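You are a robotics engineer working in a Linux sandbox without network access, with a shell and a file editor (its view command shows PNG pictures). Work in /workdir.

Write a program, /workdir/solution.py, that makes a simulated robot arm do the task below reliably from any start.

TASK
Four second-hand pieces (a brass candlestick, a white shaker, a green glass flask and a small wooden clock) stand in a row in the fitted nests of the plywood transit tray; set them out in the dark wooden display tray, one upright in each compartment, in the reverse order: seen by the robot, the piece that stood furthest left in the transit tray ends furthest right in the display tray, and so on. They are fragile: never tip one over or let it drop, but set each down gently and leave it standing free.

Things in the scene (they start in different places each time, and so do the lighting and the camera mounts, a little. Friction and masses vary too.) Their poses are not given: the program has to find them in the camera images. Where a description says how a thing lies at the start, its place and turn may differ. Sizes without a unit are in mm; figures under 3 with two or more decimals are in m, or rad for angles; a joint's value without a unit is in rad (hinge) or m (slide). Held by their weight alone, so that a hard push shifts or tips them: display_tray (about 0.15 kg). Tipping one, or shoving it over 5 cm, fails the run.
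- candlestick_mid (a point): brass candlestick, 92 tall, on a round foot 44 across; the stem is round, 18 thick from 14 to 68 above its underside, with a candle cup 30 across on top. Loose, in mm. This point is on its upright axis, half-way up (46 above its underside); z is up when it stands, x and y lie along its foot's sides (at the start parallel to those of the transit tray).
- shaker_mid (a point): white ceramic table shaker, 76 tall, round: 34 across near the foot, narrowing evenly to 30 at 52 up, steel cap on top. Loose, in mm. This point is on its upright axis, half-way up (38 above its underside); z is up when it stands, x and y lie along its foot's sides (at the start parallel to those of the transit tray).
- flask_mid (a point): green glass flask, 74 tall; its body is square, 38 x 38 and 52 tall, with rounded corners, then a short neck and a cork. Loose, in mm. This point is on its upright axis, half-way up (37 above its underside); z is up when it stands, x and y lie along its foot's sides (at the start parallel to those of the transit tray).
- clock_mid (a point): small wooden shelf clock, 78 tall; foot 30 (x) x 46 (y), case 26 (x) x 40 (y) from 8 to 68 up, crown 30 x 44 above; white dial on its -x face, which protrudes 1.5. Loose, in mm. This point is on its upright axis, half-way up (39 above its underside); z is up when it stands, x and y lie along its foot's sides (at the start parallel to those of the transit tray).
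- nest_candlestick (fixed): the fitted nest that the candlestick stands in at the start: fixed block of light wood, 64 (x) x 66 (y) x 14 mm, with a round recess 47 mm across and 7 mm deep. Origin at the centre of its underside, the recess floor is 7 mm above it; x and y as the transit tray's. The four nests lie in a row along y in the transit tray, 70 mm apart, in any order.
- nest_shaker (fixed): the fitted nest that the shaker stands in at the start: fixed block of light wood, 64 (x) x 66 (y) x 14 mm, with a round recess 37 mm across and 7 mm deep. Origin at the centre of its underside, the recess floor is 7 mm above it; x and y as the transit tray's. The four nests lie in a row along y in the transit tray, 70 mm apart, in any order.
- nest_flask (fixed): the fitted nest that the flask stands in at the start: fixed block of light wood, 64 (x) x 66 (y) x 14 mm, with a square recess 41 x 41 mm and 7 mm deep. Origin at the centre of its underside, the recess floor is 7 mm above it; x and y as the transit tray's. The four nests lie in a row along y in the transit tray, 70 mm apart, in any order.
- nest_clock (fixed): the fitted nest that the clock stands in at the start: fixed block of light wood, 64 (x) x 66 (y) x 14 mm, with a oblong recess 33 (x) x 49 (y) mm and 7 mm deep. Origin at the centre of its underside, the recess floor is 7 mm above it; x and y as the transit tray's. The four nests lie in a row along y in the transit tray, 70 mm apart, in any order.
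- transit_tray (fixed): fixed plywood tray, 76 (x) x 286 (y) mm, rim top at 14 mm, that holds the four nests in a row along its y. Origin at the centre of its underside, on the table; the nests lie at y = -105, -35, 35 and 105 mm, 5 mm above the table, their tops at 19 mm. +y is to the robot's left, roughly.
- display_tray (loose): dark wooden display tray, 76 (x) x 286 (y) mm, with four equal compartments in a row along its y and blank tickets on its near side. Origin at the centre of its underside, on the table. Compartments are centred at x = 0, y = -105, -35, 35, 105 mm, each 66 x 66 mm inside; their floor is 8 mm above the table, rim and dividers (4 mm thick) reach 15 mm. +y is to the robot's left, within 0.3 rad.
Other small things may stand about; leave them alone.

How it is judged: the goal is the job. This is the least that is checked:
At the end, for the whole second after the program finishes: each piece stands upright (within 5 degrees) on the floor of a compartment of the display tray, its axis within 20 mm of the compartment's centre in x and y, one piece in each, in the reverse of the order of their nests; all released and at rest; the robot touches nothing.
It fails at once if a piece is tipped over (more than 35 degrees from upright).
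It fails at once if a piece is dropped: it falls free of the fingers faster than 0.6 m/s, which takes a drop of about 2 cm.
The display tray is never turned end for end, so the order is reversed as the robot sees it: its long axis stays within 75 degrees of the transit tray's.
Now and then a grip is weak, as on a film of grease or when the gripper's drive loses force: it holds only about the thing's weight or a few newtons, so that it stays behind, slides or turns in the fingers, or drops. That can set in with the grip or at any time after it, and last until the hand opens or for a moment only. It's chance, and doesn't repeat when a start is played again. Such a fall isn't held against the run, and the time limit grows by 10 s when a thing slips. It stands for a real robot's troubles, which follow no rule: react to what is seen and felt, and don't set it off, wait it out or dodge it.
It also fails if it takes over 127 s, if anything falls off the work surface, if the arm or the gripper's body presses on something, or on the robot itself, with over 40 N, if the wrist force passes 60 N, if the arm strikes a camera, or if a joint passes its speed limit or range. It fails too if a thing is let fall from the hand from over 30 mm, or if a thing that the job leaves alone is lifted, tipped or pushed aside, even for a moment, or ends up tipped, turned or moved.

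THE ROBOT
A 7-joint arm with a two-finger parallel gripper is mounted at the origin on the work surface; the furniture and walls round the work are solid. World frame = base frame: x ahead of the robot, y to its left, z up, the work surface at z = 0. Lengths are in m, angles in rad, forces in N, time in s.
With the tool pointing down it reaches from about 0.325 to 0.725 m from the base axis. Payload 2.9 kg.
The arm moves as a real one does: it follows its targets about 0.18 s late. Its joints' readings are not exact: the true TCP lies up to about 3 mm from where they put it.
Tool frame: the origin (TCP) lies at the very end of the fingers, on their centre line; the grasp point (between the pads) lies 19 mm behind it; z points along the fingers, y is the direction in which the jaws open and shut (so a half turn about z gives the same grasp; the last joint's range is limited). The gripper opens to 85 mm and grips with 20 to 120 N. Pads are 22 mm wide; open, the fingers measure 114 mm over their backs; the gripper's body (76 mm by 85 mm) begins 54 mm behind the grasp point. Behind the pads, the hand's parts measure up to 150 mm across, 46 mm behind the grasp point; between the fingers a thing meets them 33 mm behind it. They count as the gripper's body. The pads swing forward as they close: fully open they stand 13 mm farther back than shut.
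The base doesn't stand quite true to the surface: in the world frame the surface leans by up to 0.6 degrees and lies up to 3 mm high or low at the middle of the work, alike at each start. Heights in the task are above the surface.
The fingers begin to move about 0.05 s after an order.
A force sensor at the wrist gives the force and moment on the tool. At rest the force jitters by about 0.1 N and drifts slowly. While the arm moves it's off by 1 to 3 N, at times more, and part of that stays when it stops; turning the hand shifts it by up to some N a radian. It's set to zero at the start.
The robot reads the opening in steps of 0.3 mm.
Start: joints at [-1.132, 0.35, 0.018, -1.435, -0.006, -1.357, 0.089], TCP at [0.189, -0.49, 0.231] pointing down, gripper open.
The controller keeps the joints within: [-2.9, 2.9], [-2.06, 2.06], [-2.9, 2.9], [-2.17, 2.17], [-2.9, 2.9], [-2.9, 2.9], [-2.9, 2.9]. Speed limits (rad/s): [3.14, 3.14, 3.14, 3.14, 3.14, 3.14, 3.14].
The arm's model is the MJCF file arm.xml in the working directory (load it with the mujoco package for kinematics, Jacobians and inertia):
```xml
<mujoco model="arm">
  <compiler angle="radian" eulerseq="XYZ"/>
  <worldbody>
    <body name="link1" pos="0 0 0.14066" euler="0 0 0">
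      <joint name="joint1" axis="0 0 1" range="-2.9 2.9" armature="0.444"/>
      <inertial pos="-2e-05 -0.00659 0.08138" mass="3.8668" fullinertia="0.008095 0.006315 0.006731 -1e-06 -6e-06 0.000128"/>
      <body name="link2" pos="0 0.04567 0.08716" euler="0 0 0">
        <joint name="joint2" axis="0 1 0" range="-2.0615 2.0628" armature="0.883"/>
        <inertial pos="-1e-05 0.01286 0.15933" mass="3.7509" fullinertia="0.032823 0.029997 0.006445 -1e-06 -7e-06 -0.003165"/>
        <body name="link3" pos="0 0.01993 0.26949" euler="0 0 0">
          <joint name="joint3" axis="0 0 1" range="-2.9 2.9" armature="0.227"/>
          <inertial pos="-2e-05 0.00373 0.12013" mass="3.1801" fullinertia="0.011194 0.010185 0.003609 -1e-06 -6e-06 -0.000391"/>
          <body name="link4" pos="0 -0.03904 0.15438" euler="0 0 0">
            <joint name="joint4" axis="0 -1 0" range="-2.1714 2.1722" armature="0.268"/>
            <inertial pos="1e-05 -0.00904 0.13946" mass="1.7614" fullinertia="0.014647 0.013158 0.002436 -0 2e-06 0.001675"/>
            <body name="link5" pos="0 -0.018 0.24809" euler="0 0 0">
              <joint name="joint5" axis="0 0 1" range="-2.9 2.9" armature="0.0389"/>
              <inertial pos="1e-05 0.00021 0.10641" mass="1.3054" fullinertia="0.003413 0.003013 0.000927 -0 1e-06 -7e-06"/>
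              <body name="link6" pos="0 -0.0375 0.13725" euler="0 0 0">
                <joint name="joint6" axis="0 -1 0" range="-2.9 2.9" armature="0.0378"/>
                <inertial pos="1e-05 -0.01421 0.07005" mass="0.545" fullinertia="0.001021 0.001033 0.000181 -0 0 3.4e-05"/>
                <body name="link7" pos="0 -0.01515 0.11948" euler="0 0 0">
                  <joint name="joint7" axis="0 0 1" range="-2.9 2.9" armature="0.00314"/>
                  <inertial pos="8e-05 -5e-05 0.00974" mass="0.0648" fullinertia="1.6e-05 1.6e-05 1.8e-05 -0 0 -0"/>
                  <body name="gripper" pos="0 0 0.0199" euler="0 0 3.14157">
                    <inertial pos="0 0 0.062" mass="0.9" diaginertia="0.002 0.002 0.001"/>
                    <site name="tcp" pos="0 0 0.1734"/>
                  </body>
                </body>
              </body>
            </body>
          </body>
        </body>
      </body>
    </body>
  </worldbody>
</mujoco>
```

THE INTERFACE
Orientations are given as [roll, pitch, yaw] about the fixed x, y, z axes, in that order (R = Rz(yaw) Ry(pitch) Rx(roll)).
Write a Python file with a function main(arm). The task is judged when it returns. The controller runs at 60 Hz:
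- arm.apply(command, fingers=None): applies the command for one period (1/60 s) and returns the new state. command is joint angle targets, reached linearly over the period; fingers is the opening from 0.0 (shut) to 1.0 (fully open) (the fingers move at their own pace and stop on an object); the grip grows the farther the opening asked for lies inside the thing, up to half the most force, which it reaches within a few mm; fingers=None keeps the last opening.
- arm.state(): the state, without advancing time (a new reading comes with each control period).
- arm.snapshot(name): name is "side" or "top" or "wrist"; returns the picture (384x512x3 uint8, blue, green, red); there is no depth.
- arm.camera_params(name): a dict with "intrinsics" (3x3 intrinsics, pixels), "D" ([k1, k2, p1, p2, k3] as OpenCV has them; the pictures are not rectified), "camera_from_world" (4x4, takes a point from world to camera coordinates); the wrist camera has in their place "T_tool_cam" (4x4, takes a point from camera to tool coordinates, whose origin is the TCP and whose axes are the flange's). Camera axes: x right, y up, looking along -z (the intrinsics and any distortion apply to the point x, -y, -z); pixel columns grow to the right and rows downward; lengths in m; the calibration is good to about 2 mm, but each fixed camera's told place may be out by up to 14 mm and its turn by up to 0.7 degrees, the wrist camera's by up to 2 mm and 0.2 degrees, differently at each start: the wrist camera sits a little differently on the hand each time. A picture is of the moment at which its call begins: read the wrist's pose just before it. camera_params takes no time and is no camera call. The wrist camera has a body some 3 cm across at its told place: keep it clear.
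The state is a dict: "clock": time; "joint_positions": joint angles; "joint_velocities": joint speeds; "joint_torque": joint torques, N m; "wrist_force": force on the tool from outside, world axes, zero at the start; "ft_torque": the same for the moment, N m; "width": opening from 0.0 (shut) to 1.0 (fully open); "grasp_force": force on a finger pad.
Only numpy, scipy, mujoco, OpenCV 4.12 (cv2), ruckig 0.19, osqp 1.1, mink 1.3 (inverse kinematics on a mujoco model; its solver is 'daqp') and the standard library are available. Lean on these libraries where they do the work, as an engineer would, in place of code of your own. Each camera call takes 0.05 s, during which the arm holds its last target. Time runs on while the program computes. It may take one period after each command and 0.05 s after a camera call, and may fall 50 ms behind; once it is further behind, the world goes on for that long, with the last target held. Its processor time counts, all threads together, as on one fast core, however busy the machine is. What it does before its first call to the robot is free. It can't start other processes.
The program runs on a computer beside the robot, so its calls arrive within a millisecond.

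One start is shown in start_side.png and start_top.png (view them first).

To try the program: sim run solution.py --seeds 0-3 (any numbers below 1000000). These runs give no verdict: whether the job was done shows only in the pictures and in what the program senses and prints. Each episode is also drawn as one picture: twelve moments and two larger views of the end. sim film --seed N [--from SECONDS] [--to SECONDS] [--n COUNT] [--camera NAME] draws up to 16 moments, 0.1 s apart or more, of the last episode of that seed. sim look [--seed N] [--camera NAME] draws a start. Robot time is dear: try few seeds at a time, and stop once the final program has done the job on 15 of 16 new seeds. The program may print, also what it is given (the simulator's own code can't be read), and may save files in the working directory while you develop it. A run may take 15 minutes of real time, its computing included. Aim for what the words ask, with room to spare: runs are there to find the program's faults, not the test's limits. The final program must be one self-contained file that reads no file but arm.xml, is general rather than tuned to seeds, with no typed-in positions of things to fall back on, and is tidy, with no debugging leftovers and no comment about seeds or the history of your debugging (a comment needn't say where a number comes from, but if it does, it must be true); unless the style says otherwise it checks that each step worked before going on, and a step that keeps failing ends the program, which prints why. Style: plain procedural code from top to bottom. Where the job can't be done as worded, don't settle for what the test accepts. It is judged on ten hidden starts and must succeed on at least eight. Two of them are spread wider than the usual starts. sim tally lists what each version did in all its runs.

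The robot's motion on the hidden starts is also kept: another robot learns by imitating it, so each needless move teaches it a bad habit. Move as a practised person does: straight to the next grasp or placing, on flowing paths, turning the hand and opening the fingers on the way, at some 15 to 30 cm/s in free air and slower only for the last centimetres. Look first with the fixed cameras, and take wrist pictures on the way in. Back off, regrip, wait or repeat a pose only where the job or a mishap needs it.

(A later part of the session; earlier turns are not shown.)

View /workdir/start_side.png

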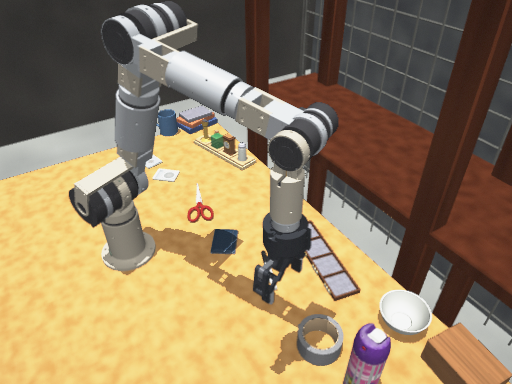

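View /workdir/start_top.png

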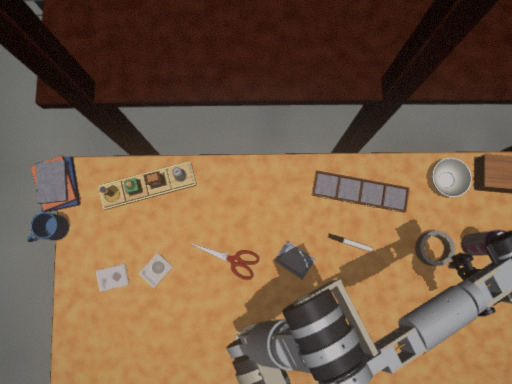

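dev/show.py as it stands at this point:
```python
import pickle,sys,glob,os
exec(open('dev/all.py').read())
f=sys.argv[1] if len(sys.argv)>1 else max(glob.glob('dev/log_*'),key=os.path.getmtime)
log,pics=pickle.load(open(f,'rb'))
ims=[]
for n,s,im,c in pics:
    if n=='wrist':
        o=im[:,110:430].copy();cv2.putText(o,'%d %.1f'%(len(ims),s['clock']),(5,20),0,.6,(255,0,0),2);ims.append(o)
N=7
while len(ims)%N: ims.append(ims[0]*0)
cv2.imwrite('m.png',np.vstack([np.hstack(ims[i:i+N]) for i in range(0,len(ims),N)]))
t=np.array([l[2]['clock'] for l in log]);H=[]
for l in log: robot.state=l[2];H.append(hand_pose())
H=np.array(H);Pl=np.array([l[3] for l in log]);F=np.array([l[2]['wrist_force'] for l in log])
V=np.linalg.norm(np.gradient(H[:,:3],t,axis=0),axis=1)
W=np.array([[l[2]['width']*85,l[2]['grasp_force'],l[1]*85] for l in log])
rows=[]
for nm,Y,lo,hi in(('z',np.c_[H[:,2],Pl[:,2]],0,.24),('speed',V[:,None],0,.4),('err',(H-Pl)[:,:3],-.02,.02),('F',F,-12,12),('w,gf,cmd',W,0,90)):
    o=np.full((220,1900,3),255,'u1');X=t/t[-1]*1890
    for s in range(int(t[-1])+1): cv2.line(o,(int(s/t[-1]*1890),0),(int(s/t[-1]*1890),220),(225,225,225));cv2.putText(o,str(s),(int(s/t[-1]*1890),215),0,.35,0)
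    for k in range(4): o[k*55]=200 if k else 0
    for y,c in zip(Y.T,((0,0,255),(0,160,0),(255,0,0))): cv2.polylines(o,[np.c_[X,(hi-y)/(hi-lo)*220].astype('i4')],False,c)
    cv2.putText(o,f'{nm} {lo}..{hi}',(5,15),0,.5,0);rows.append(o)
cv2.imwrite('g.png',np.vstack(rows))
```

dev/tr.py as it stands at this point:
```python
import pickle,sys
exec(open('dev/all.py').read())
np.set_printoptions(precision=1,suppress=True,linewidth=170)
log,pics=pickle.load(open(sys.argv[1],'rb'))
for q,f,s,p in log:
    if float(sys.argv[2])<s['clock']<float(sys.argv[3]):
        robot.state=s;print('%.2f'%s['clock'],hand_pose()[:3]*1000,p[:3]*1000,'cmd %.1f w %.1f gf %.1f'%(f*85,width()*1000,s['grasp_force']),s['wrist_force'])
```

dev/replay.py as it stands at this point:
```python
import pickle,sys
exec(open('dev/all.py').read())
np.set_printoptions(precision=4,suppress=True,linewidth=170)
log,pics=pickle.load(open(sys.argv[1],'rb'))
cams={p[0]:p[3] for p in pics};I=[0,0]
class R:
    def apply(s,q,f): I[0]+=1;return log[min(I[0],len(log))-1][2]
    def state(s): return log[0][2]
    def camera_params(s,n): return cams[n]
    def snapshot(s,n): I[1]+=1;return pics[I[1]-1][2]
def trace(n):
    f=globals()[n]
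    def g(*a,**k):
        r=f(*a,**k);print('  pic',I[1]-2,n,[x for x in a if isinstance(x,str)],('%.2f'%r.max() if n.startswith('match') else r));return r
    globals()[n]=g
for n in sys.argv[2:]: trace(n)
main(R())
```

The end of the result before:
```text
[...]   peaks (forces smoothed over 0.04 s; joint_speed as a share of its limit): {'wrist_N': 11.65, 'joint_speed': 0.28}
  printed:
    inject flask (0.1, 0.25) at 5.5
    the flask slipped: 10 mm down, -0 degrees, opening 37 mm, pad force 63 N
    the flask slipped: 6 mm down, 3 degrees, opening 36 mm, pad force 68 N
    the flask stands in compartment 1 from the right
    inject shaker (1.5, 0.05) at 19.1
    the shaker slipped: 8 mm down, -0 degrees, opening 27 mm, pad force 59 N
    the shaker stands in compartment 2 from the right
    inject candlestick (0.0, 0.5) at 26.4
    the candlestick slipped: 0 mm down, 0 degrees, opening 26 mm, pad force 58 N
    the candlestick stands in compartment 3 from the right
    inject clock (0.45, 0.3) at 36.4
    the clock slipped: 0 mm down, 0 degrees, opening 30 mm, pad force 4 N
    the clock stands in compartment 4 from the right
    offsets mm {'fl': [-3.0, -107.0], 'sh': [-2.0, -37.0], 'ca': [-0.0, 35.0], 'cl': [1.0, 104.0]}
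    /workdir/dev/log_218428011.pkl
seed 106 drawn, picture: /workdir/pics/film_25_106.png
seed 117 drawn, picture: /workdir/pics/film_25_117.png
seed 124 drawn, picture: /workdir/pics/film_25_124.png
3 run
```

```bash
cd /workdir; python dev/show.py dev/log_218429698.pkl; python -c "
import cv2,numpy as np
cv2.imwrite('m.png',np.vstack([cv2.imread(f'pics/film_25_{s}.png')[675:] for s in (106,117,124)]))"; python dev/tr.py dev/log_218428011.pkl 5.4 8.3 | awk 'NR%3==0'
```

View /workdir/m.png

View /workdir/g.png

```text
5.44 [383.8 452.7  37.2] [382.8 454.3  38.5] cmd 24.3 w 36.8 gf 63.4 [-0.1  0.2  3.6]
5.49 [383.8 452.7  37.2] [382.8 454.3  39. ] cmd 20.8 w 36.8 gf 63.4 [ 0.2 -0.1  4.1]
5.54 [383.8 452.7  37.2] [382.8 454.3  40.4] cmd 17.3 w 36.8 gf 63.4 [0.3 0.1 4.3]
5.59 [383.4 452.4  37.1] [382.8 454.3  43.3] cmd 13.8 w 39.9 gf 0.0 [-0.4 -0.1  0.2]
5.64 [382.5 451.2  38.9] [382.8 454.3  44.9] cmd 10.3 w 40.7 gf 0.0 [ 0.4 -0.4 -0.8]
5.69 [382.7 451.9  42.2] [382.8 454.3  44.9] cmd 6.8 w 40.7 gf 0.0 [0.3 0.1 1.7]
5.74 [383.1 453.3  43.6] [382.8 454.3  44.9] cmd 3.3 w 40.7 gf 0.0 [-0.   0.4  1.4]
5.79 [382.8 453.8  43.7] [382.8 454.3  44.9] cmd 0.0 w 40.7 gf 0.0 [-0.2 -0.   1. ]
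5.84 [382.7 454.2  43.8] [382.8 454.3  44.9] cmd 0.0 w 37.3 gf 16.6 [-0.7  1.2 13.7]
5.89 [382.6 454.6  44.2] [382.8 454.3  44.9] cmd 0.0 w 36.5 gf 62.6 [ 0.5 -0.   0. ]
5.94 [382.4 454.7  44.2] [382.8 454.3  44.9] cmd 0.0 w 36.5 gf 62.7 [-0.5 -0.  -0.6]
6.04 [382.  455.   44.2] [382.8 454.3  44.9] cmd 0.0 w 36.5 gf 62.8 [-0.2 -0.2 -0.7]
6.09 [381.7 455.   44.2] [382.8 453.9  44.9] cmd 0.0 w 36.5 gf 62.8 [-0.3 -0.1 -0.8]
6.14 [381.7 455.1  44.6] [382.9 453.   44.9] cmd 0.0 w 36.5 gf 62.8 [-0.1 -0.  -1.2]
6.19 [381.8 455.2  45.7] [382.9 452.   44.9] cmd 0.0 w 36.5 gf 62.8 [-0.2 -0.2 -0.9]
6.24 [381.6 454.9  46.6] [382.9 451.6  44.6] cmd 0.0 w 36.5 gf 62.8 [-0.   0.7 -0.9]
6.29 [381.1 454.1  46.4] [382.9 451.6  44. ] cmd 0.0 w 36.5 gf 62.8 [-0.2  0.1 -0.5]
6.34 [381.1 453.9  45.6] [382.9 451.6  43.3] cmd 0.0 w 36.5 gf 62.7 [ 0.1  0.4 -1.4]
6.39 [381.1 453.6  45.3] [382.9 451.6  42.5] cmd 0.0 w 36.5 gf 62.7 [-0.3 -0.1 -0.4]
6.44 [381.4 453.6  44.8] [382.9 451.6  41.8] cmd 0.0 w 36.5 gf 62.7 [-0.3 -0.1 -1.1]
6.49 [381.7 453.5  44.6] [382.9 451.6  41. ] cmd 0.0 w 36.5 gf 62.7 [-0.4 -0.2 -1. ]
6.54 [382.2 453.3  44.2] [382.9 451.6  40.3] cmd 0.0 w 36.5 gf 63.4 [-0.3  0.4  4. ]
6.59 [382.4 453.2  44.2] [382.2 453.3  44.9] cmd 0.0 w 36.5 gf 63.5 [-0.5  1.   5.8]
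6.64 [382.4 453.2  44.1] [382.2 453.3  44.9] cmd 35.8 w 36.5 gf 63.2 [0.2 0.4 3.7]
6.69 [382.1 452.7  44.2] [382.2 453.3  44.9] cmd 40.8 w 36.5 gf 62.9 [0.2 0.  2.2]
6.74 [381.5 452.   44.1] [382.2 453.3  44.9] cmd 45.8 w 40.1 gf 0.0 [-0.3 -0.2  0.9]
6.79 [381.3 451.7  44.5] [382.2 453.3  44.9] cmd 50.8 w 44.9 gf 0.0 [-0.1 -0.1  1. ]
6.84 [381.5 451.9  44.7] [382.2 453.3  44.9] cmd 55.8 w 49.9 gf 0.0 [-0.2  0.   1.1]
6.94 [381.9 452.6  45.3] [382.2 453.4  44.6] cmd 64.0 w 60.5 gf 0.0 [-0.1 -0.1  0.8]
6.99 [382.1 452.8  45.3] [382.2 453.5  43.6] cmd 64.0 w 63.0 gf 0.0 [-0.1 -0.   1.3]
7.04 [381.9 452.6  44.3] [381.9 453.6  42. ] cmd 64.0 w 64.1 gf 0.0 [-0.2  0.1  1.2]
7.09 [381.9 452.5  42.6] [381.6 453.6  40.4] cmd 64.0 w 64.1 gf 0.0 [-0.3 -0.8  0.1]
7.14 [382.5 453.3  41.2] [381.6 453.8  39.2] cmd 61.7 w 64.1 gf 0.0 [0.2 0.1 0.7]
7.19 [382.8 453.9  39.6] [381.7 453.9  38.6] cmd 58.2 w 62.1 gf 0.0 [0.  0.2 0.9]
7.24 [383.  454.1  38.6] [381.7 453.9  38.5] cmd 54.7 w 58.8 gf 0.0 [-0.1 -0.   0.3]
7.29 [383.2 454.2  38.6] [381.7 453.9  38.5] cmd 51.2 w 55.2 gf 0.0 [-0.4  0.   0.4]
7.34 [383.2 454.3  38.6] [381.7 453.9  38.5] cmd 47.7 w 51.8 gf 0.0 [-0.1  0.1  0.7]
7.39 [382.9 454.2  38.4] [381.7 453.9  38.5] cmd 44.2 w 48.2 gf 0.0 [-0.3 -0.1  0.7]
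7.44 [382.6 454.   38.2] [381.7 453.9  38.5] cmd 40.7 w 44.6 gf 0.0 [-0.1  0.   0.7]
7.49 [382.3 453.9  38. ] [381.7 453.9  38.5] cmd 37.2 w 41.2 gf 0.0 [-0.4 -0.3  0.8]
7.54 [382.1 453.9  38. ] [381.7 453.9  38.5] cmd 33.7 w 37.6 gf 3.6 [-0.3  0.   4.7]
7.64 [382.3 454.4  38.2] [381.7 453.9  38.5] cmd 26.7 w 36.8 gf 62.5 [-0.1  0.2  6.3]
7.69 [382.3 454.3  38.2] [381.7 453.9  38.6] cmd 23.2 w 36.8 gf 62.4 [ 0.2 -0.1  6.2]
7.74 [382.2 454.4  38.2] [381.7 453.9  39.3] cmd 19.7 w 36.8 gf 62.4 [ 0.3 -0.   5.8]
7.79 [382.3 454.4  38.2] [381.7 453.9  41.3] cmd 16.2 w 36.8 gf 62.4 [0.4 0.1 5.3]
7.84 [382.3 454.4  38.3] [381.7 453.9  44.7] cmd 12.7 w 36.8 gf 61.9 [0.8 0.  0.4]
7.89 [381.1 453.6  39.4] [381.7 453.9  49.3] cmd 9.2 w 36.8 gf 61.5 [-0.5  4.1 -2.3]
7.94 [381.  453.6  43.7] [381.7 453.9  54.2] cmd 5.7 w 36.8 gf 61.4 [ 2.   2.5 -2.5]
7.99 [380.4 452.3  49.7] [381.7 453.9  61. ] cmd 0.4 w 36.8 gf 61.6 [-0.9 -1.4 -0.7]
8.09 [380.6 452.5  61.4] [381.7 453.9  65.4] cmd 0.0 w 36.8 gf 61.6 [-0.3  0.7 -0.1]
8.14 [381.1 453.5  65.8] [382.1 453.8  66.5] cmd 0.0 w 36.8 gf 61.6 [-0.1  0.4  0.2]
8.19 [381.4 454.2  68. ] [383.4 453.5  66.7] cmd 0.0 w 36.8 gf 61.6 [-0.1  0.3  0. ]
8.24 [381.9 454.5  68.4] [386.3 452.9  66.7] cmd 0.0 w 36.8 gf 61.6 [-0.4  0.3 -1.6]
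8.29 [383.8 454.5  69.8] [391.1 451.9  66.7] cmd 0.0 w 36.8 gf 61.6 [-1.6 -0.  -1. ]
```

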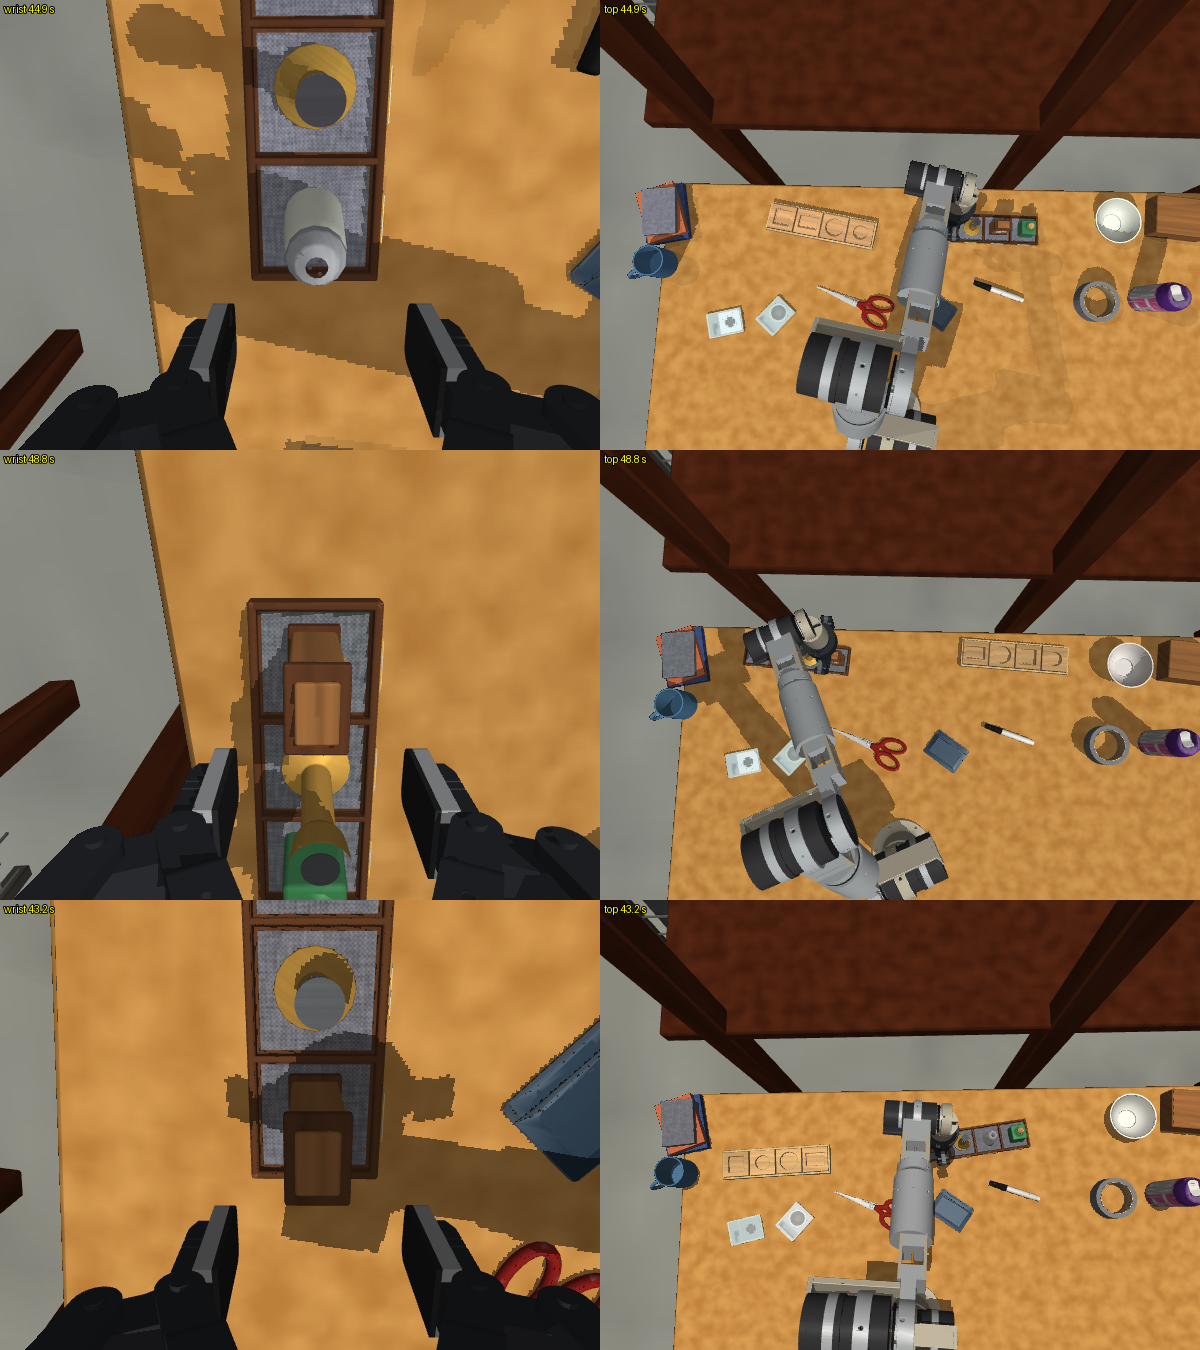

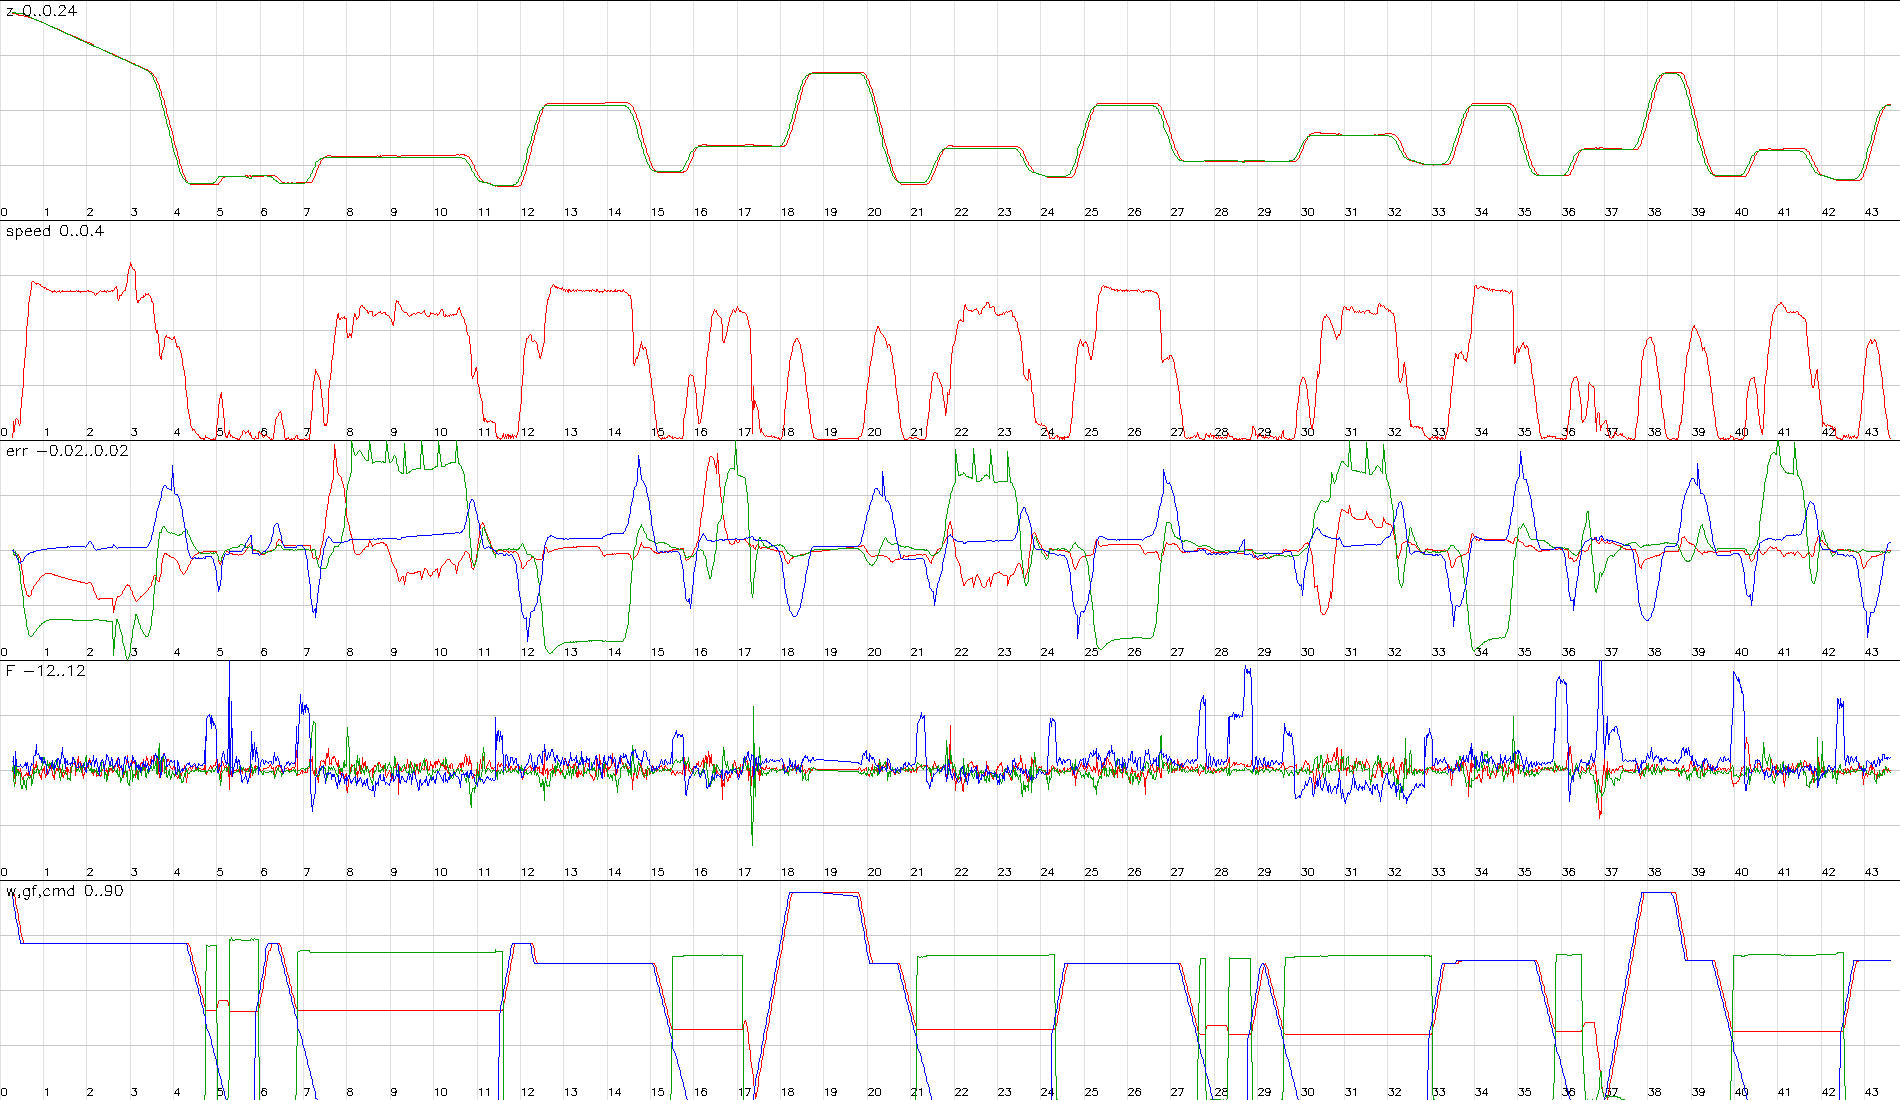

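```bash
cd /workdir; python dev/replay.py dev/log_218428011.pkl seen_slip take_stock | head -24; python - <<'E'
import pickle,numpy as np
log,pics=pickle.load(open('dev/log_218428011.pkl','rb'))
for q,f,s,p in log:
    if 8.3<s['clock']<13.5 and (abs(s['grasp_force']-61.6)>3 or np.linalg.norm(s['wrist_force'])>6): print('%.2f'%s['clock'],'%.1f %.1f'%(s['width']*85,s['grasp_force']),s['wrist_force'].round(1))
E
```

```text
  pic 3 seen_slip [] True
the flask slipped: 10 mm down, -0 degrees, opening 37 mm, pad force 63 N
  pic 3 take_stock [] True
  pic 6 seen_slip [] False
  pic 7 seen_slip [] False
  pic 8 seen_slip [] False
  pic 9 seen_slip [] False
  pic 10 seen_slip [] False
  pic 11 seen_slip [] True
the flask slipped: 6 mm down, 3 degrees, opening 36 mm, pad force 68 N
  pic 11 take_stock [] True
  pic 12 seen_slip [] False
  pic 13 seen_slip [] False
  pic 14 seen_slip [] False
  pic 15 seen_slip [] False
  pic 16 seen_slip [] False
the flask stands in compartment 1 from the right
  pic 20 seen_slip [] False
  pic 21 seen_slip [] False
  pic 22 seen_slip [] False
  pic 23 seen_slip [] True
the shaker slipped: 8 mm down, -0 degrees, opening 27 mm, pad force 59 N
  pic 23 take_stock [] True
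  pic 24 seen_slip [] False
9.62 37.1 47.2 [-0.2 -0.1 -1. ]
9.64 37.3 28.1 [-0.2 -0.2 -0.4]
9.66 37.6 16.4 [-0.6 -0.1  0.2]
9.68 37.6 16.1 [-0.1 -0.5 -0.1]
9.69 37.6 14.8 [-0.5 -0.2 -0.4]
9.71 37.6 13.6 [ 0.2 -0.4 -0.6]
9.72 37.6 12.5 [ 0.1 -1.  -0.3]
9.74 36.2 67.9 [-0.  -1.3 -1.7]
9.76 36.2 67.9 [-0.7 -1.7 -1. ]
9.78 36.2 67.9 [-0.2 -2.2 -1.4]
9.79 36.2 67.9 [ 0.4 -2.1 -1.8]
9.81 36.2 67.9 [ 0.1 -2.9 -1.9]
9.82 36.2 67.9 [ 0.8 -3.5 -1.2]
9.84 36.2 67.9 [ 0.3 -4.6 -0.9]
9.86 36.2 67.9 [ 0.7 -4.  -0.7]
9.88 36.2 67.9 [ 1.3 -3.2 -0.9]
9.89 36.2 67.9 [ 0.1  0.4 -1.8]
9.91 36.2 67.9 [ 0.5 -3.4 -0.4]
9.93 36.2 67.9 [ 0.  -1.7 -1. ]
9.94 36.2 67.9 [-1.5  3.3 -1.1]
10.01 36.2 67.9 [ 0.8 -0.8  0.1]
10.03 36.2 67.9 [-1.5  3.  -0.6]
10.04 36.2 67.9 [-1.1  2.3 -0.8]
10.06 36.2 67.9 [-0.   2.2 -1.8]
10.07 36.2 67.9 [-0.4  0.3 -1.1]
10.09 36.2 67.9 [ 0.3 -1.1 -0.2]
10.11 36.2 67.9 [-0.4  0.2  0.6]
10.12 36.2 67.9 [ 0.5 -0.6 -0.5]
10.14 36.2 67.9 [ 0.1 -0.4 -1.4]
10.16 36.2 67.9 [-0.2 -0.5 -1.1]
10.18 36.2 67.9 [ 0.3 -0.5 -1. ]
10.19 36.2 67.9 [-0.  -0.3 -0.5]
10.21 36.2 67.9 [-0.2 -0.6 -0.7]
10.22 36.2 67.9 [-0.4 -0.3 -0.8]
10.24 36.2 67.9 [-0.6 -0.3 -0.8]
10.26 36.2 67.9 [-0.5  0.3 -0.7]
10.28 36.2 67.9 [-0.3  0.3 -0.6]
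10.29 36.2 67.9 [-0.5  0.4 -0.5]
10.31 36.2 67.9 [-0.1 -0.1 -0.3]
10.32 36.2 67.9 [ 0.5  0.1 -0.4]
10.34 36.2 67.9 [ 0.1 -0.7  0.2]
10.36 36.2 67.9 [-0.8  4.7 -1. ]
10.38 36.2 67.9 [-0.6  3.4 -0.4]
10.39 36.2 67.9 [-1.   2.4 -0.1]
10.41 36.2 67.9 [-1.   0.5 -0.7]
10.43 36.2 67.9 [-0.5  0.1 -0.9]
10.44 36.2 67.9 [-0.  -0.3 -1.3]
10.46 36.2 67.9 [ 0.4 -0.4 -1.8]
10.47 36.2 67.9 [-0.5 -0.2 -1.7]
10.49 36.2 67.9 [-0.4 -0.7 -1. ]
10.51 36.2 67.9 [-0.3 -0.2 -1.1]
10.53 36.2 67.9 [-0.1  0.4 -0.4]
10.59 36.2 67.9 [-1.7  0.5 -1.2]
10.61 36.2 67.9 [-1.4  1.  -0.9]
10.62 36.2 67.9 [-1.3  1.1 -0.9]
10.64 36.2 67.9 [-1.   0.3 -1.2]
10.66 36.2 67.9 [-1.1 -0.2 -1.3]
10.68 36.2 67.9 [-0.7 -0.8 -1.3]
10.69 36.2 67.9 [-0.5 -0.8 -1.1]
10.71 36.2 67.9 [-1.5 -1.4 -1. ]
10.72 36.2 67.9 [-1.3 -0.9 -0.1]
10.74 36.2 67.9 [-0.8 -0.6  0.3]
10.76 36.2 67.9 [-0.6 -0.7 -0.4]
10.78 36.2 67.9 [-0.9  0.2 -0.8]
10.79 36.2 67.9 [-1.   0.1 -0.7]
10.81 36.2 67.9 [-0.5 -0.3 -0.7]
10.82 36.2 67.9 [-0.2  0.5 -1. ]
10.84 36.2 67.9 [ 0.3  0.2 -0.7]
10.86 36.2 67.9 [ 0.5  0.1 -1. ]
10.88 36.2 67.9 [ 0.2  0.  -1.1]
10.89 36.2 67.9 [-0.1  0.  -0.4]
10.91 36.2 67.9 [ 0.  -0.2  0.1]
10.93 36.2 67.9 [-0.   0.2 -0.4]
10.99 36.2 67.9 [-0.   0.5 -0.9]
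11.01 36.2 67.9 [-0.1  0.8 -0.9]
11.03 36.2 67.9 [ 0.   0.4 -1.1]
11.04 36.2 67.9 [-0.2  0.1 -1. ]
11.06 36.2 67.9 [ 0.  -0.1 -1.4]
11.07 36.2 67.9 [ 0.6 -0.5 -1.1]
11.09 36.2 67.9 [-0.1  0.2 -1.1]
11.11 36.2 67.9 [ 0.3  1.2 -0.9]
11.12 36.2 67.9 [ 0.4  0.9 -1.3]
11.14 36.2 67.9 [ 0.4  0.1 -1.2]
11.16 36.2 67.9 [ 1.3 -0.9 -1.1]
11.18 36.2 67.9 [ 0.6 -0.7 -1.1]
11.19 36.2 67.9 [ 1.2 -0.9 -0.6]
11.21 36.2 67.9 [ 0.2 -0.4 -1. ]
11.22 36.2 67.9 [ 0.3 -0.2 -0.8]
11.24 36.2 67.9 [-0.2  0.1 -0.4]
11.26 36.2 67.9 [-0.9 -0.4 -1. ]
11.28 36.2 67.9 [-1.  -0.2 -1.2]
11.29 36.2 67.9 [-1.4  0.1 -1.8]
11.31 36.2 67.9 [-0.8  1.2 -1.9]
11.32 36.2 67.9 [-0.5  0.9 -0.4]
11.39 36.2 67.9 [-0.5  0.2 -1.2]
11.41 36.2 67.9 [-0.6 -0.3 -1.6]
11.43 36.2 67.9 [-0.6  0.4 -1.2]
11.44 36.2 67.9 [-0.5 -0.1 -1. ]
11.46 36.2 67.9 [-0.2  0.3 -1.9]
11.47 36.2 67.9 [-0.6  0.2 -1.9]
11.49 36.2 67.9 [-0.6 -0.3 -1.3]
11.51 36.2 67.9 [-0.5  0.4 -1.4]
11.53 36.2 67.9 [-0.5  0.2 -1. ]
11.54 36.2 67.9 [ 0.5  0.2 -1.4]
11.56 36.2 67.9 [ 0.2  0.3 -1.9]
11.57 36.2 67.9 [ 0.3  0.6 -1.2]
11.59 36.2 67.9 [ 0.3  0.9 -0.8]
11.61 36.2 67.9 [-0.2  1.2 -0.4]
11.62 36.2 67.9 [ 0.2  0.4 -1.1]
11.64 36.2 67.9 [ 0.2  0.4 -1.6]
11.66 36.2 67.9 [ 0.4  1.1 -1.4]
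11.68 36.2 67.9 [-0.1  0.2 -1.2]
11.69 36.2 67.9 [-0.3  0.7 -1.1]
11.71 36.2 67.9 [ 0.3  0.8 -0.7]
11.72 36.2 67.9 [ 0.2  0.5 -1. ]
11.79 36.2 67.9 [ 0.5  1.  -1.8]
11.81 36.2 67.9 [-0.1  0.3 -1.3]
11.82 36.2 67.9 [-0.4  0.  -0.9]
11.84 36.2 67.9 [ 0.2 -0.3 -0.2]
11.86 36.2 67.9 [-0.4 -0.6 -0.6]
11.88 36.2 67.9 [ 0.  -0.8 -0.7]
11.89 36.2 67.9 [ 0.1 -0.5 -0.8]
11.91 36.2 67.9 [ 0.2 -1.5 -0.5]
11.93 36.2 67.9 [-0.1 -1.4 -0.5]
11.94 36.2 67.9 [-0.2 -1.  -0.9]
11.96 36.2 67.9 [-0.8 -0.5 -0.9]
11.97 36.2 67.9 [-0.9 -0.6 -1.4]
11.99 36.2 67.9 [-1.3 -0.9 -1. ]
12.01 36.2 67.9 [-0.5 -0.8 -1. ]
12.03 36.2 67.9 [-0.6 -0.3 -0.8]
12.04 36.2 67.9 [-0.5  0.2 -0.6]
12.06 36.2 67.9 [ 0.  -0.2  0. ]
12.07 36.2 67.9 [ 0.8  0.1 -0.9]
12.09 36.2 67.9 [ 0.2  0.5 -0.3]
12.11 36.2 67.9 [-0.3  0.1 -0.8]
12.12 36.2 67.9 [ 0.3  0.6 -0.9]
12.19 36.2 67.9 [ 1.1  0.  -1.3]
12.21 36.2 67.9 [ 0.9 -1.1 -0.8]
12.22 36.2 67.9 [ 0.3 -1.6 -0.3]
12.24 36.2 67.9 [-0.3 -1.2  0.6]
12.26 36.2 67.9 [ 0.1 -0.3  0.4]
12.28 36.2 67.9 [-0.2 -0.6  0. ]
12.29 36.2 67.9 [-0.1 -0.4 -0.1]
12.31 36.2 67.9 [ 0.4 -0.5 -0.2]
12.32 36.2 67.9 [-0.2 -0.2 -0.3]
12.34 36.2 67.9 [-0.5 -0.6 -1. ]
12.36 36.2 67.9 [-0.2 -0.9  0.1]
12.38 36.2 67.9 [-0.2 -0.9  0.1]
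12.39 36.2 67.9 [-0.8 -1.6  0.8]
12.41 36.2 67.9 [-0.4 -1.8  0.8]
12.43 36.2 67.9 [ 1.2 -2.9  0.5]
12.44 36.2 67.9 [-0.4 -1.7  1. ]
12.46 36.2 67.9 [-0.7 -1.2  0.9]
12.47 36.2 67.9 [-0.4 -1.3  0.2]
12.49 36.2 67.9 [ 0.1 -1.4  0.2]
12.51 36.2 68.0 [-0.3 -2.4  0.5]
12.53 36.2 68.0 [-0.4 -1.5 -0.4]
12.54 36.2 68.0 [-1.  -0.6 -0.8]
12.56 36.2 68.0 [-1.  -0.4 -1. ]
12.57 36.2 68.0 [-1.2 -0.4 -0.6]
12.59 36.2 68.0 [-2.   0.2 -0.1]
12.61 36.2 68.0 [-1.1 -0.6 -0.6]
12.62 36.2 68.0 [ 2.1  3.3 -0.7]
12.64 36.2 68.0 [-0.6 -2.5 -0.3]
12.66 36.2 68.0 [ 1.6 -2.6 -0.9]
12.68 36.2 68.0 [ 0.7 -0.1 -0.8]
12.69 36.2 68.0 [-0.6 -0.7 -1.3]
12.71 36.2 68.0 [-0.3  0.3 -1.9]
12.72 36.2 68.0 [-0.4  0.9 -1.4]
12.74 36.2 68.0 [ 0.6  2.  -1.5]
12.76 36.2 68.0 [-0.1  0.9 -1.2]
12.78 36.2 68.0 [-0.3  0.3 -1. ]
12.79 36.2 68.0 [-1.1 -0.8 -0.9]
12.81 36.2 68.0 [ 0.1  0.4 -1.1]
12.82 36.2 68.0 [-0.2 -0.3 -1. ]
12.84 36.2 68.0 [-0.1  0.  -0.7]
12.86 36.2 68.0 [ 0.1  0.5 -1. ]
12.88 36.2 68.0 [-0.3 -0.1 -1. ]
12.89 36.2 68.0 [ 0.2  0.3 -0.8]
12.91 36.2 68.0 [-0.  -0.1 -1.1]
12.93 36.2 68.0 [-0.4 -0.  -1.1]
12.94 36.2 68.0 [-0.2  0.5 -0.9]
12.96 36.2 68.0 [-0.3  0.2 -0.7]
12.97 36.2 68.0 [-0.1  0.5 -0.9]
12.99 36.2 68.0 [-1.1 -1.  -0.8]
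13.01 36.2 68.0 [-0.8 -0.8 -1. ]
13.03 36.2 68.0 [-0.7 -0.5 -1.1]
13.04 36.2 68.6 [-0.4  0.3  2.6]
13.06 36.2 68.6 [-1.1 -1.3  3.6]
13.07 36.2 68.6 [-0.4  0.   3.9]
13.09 36.2 68.7 [-0.4 -0.4  4.8]
13.11 36.2 68.7 [-0.5 -0.2  4.6]
13.12 36.2 68.7 [-0.3 -0.2  4.6]
13.14 36.2 68.7 [-0.2  0.2  4.8]
13.16 36.2 68.7 [-0.2  0.2  4.9]
13.18 36.2 68.7 [-0.4  0.1  4.6]
13.19 36.2 68.7 [-0.4  0.   4.6]
13.21 37.1 37.8 [ 0.  -0.   1.8]
13.22 38.2 0.0 [ 0.2 -0.1  0.8]
13.24 39.9 0.0 [ 0.2 -0.3  0.4]
13.26 41.2 0.0 [-0.3  0.   0.5]
13.28 42.9 0.0 [-0.4 -0.   1. ]
13.29 44.6 0.0 [-0.2 -0.   1.4]
13.31 46.3 0.0 [-0.  -0.3  1.1]
13.32 47.9 0.0 [-0.2 -0.1  0.9]
13.34 49.6 0.0 [-0.4  0.1  0.7]
13.36 51.3 0.0 [-0.2 -0.   1. ]
13.38 53.0 0.0 [-0.2 -0.3  1.1]
13.39 54.6 0.0 [-0.3 -0.2  1.1]
13.41 56.3 0.0 [-0.5 -0.2  1. ]
13.43 58.0 0.0 [-0.5 -0.3  1. ]
13.44 59.6 0.0 [-0.6 -0.3  0.7]
13.46 61.3 0.0 [-0.5 -0.3  0.8]
13.47 63.0 0.0 [-0.3 -0.3  0.9]
13.49 63.8 0.0 [-0.3 -0.3  1. ]
```

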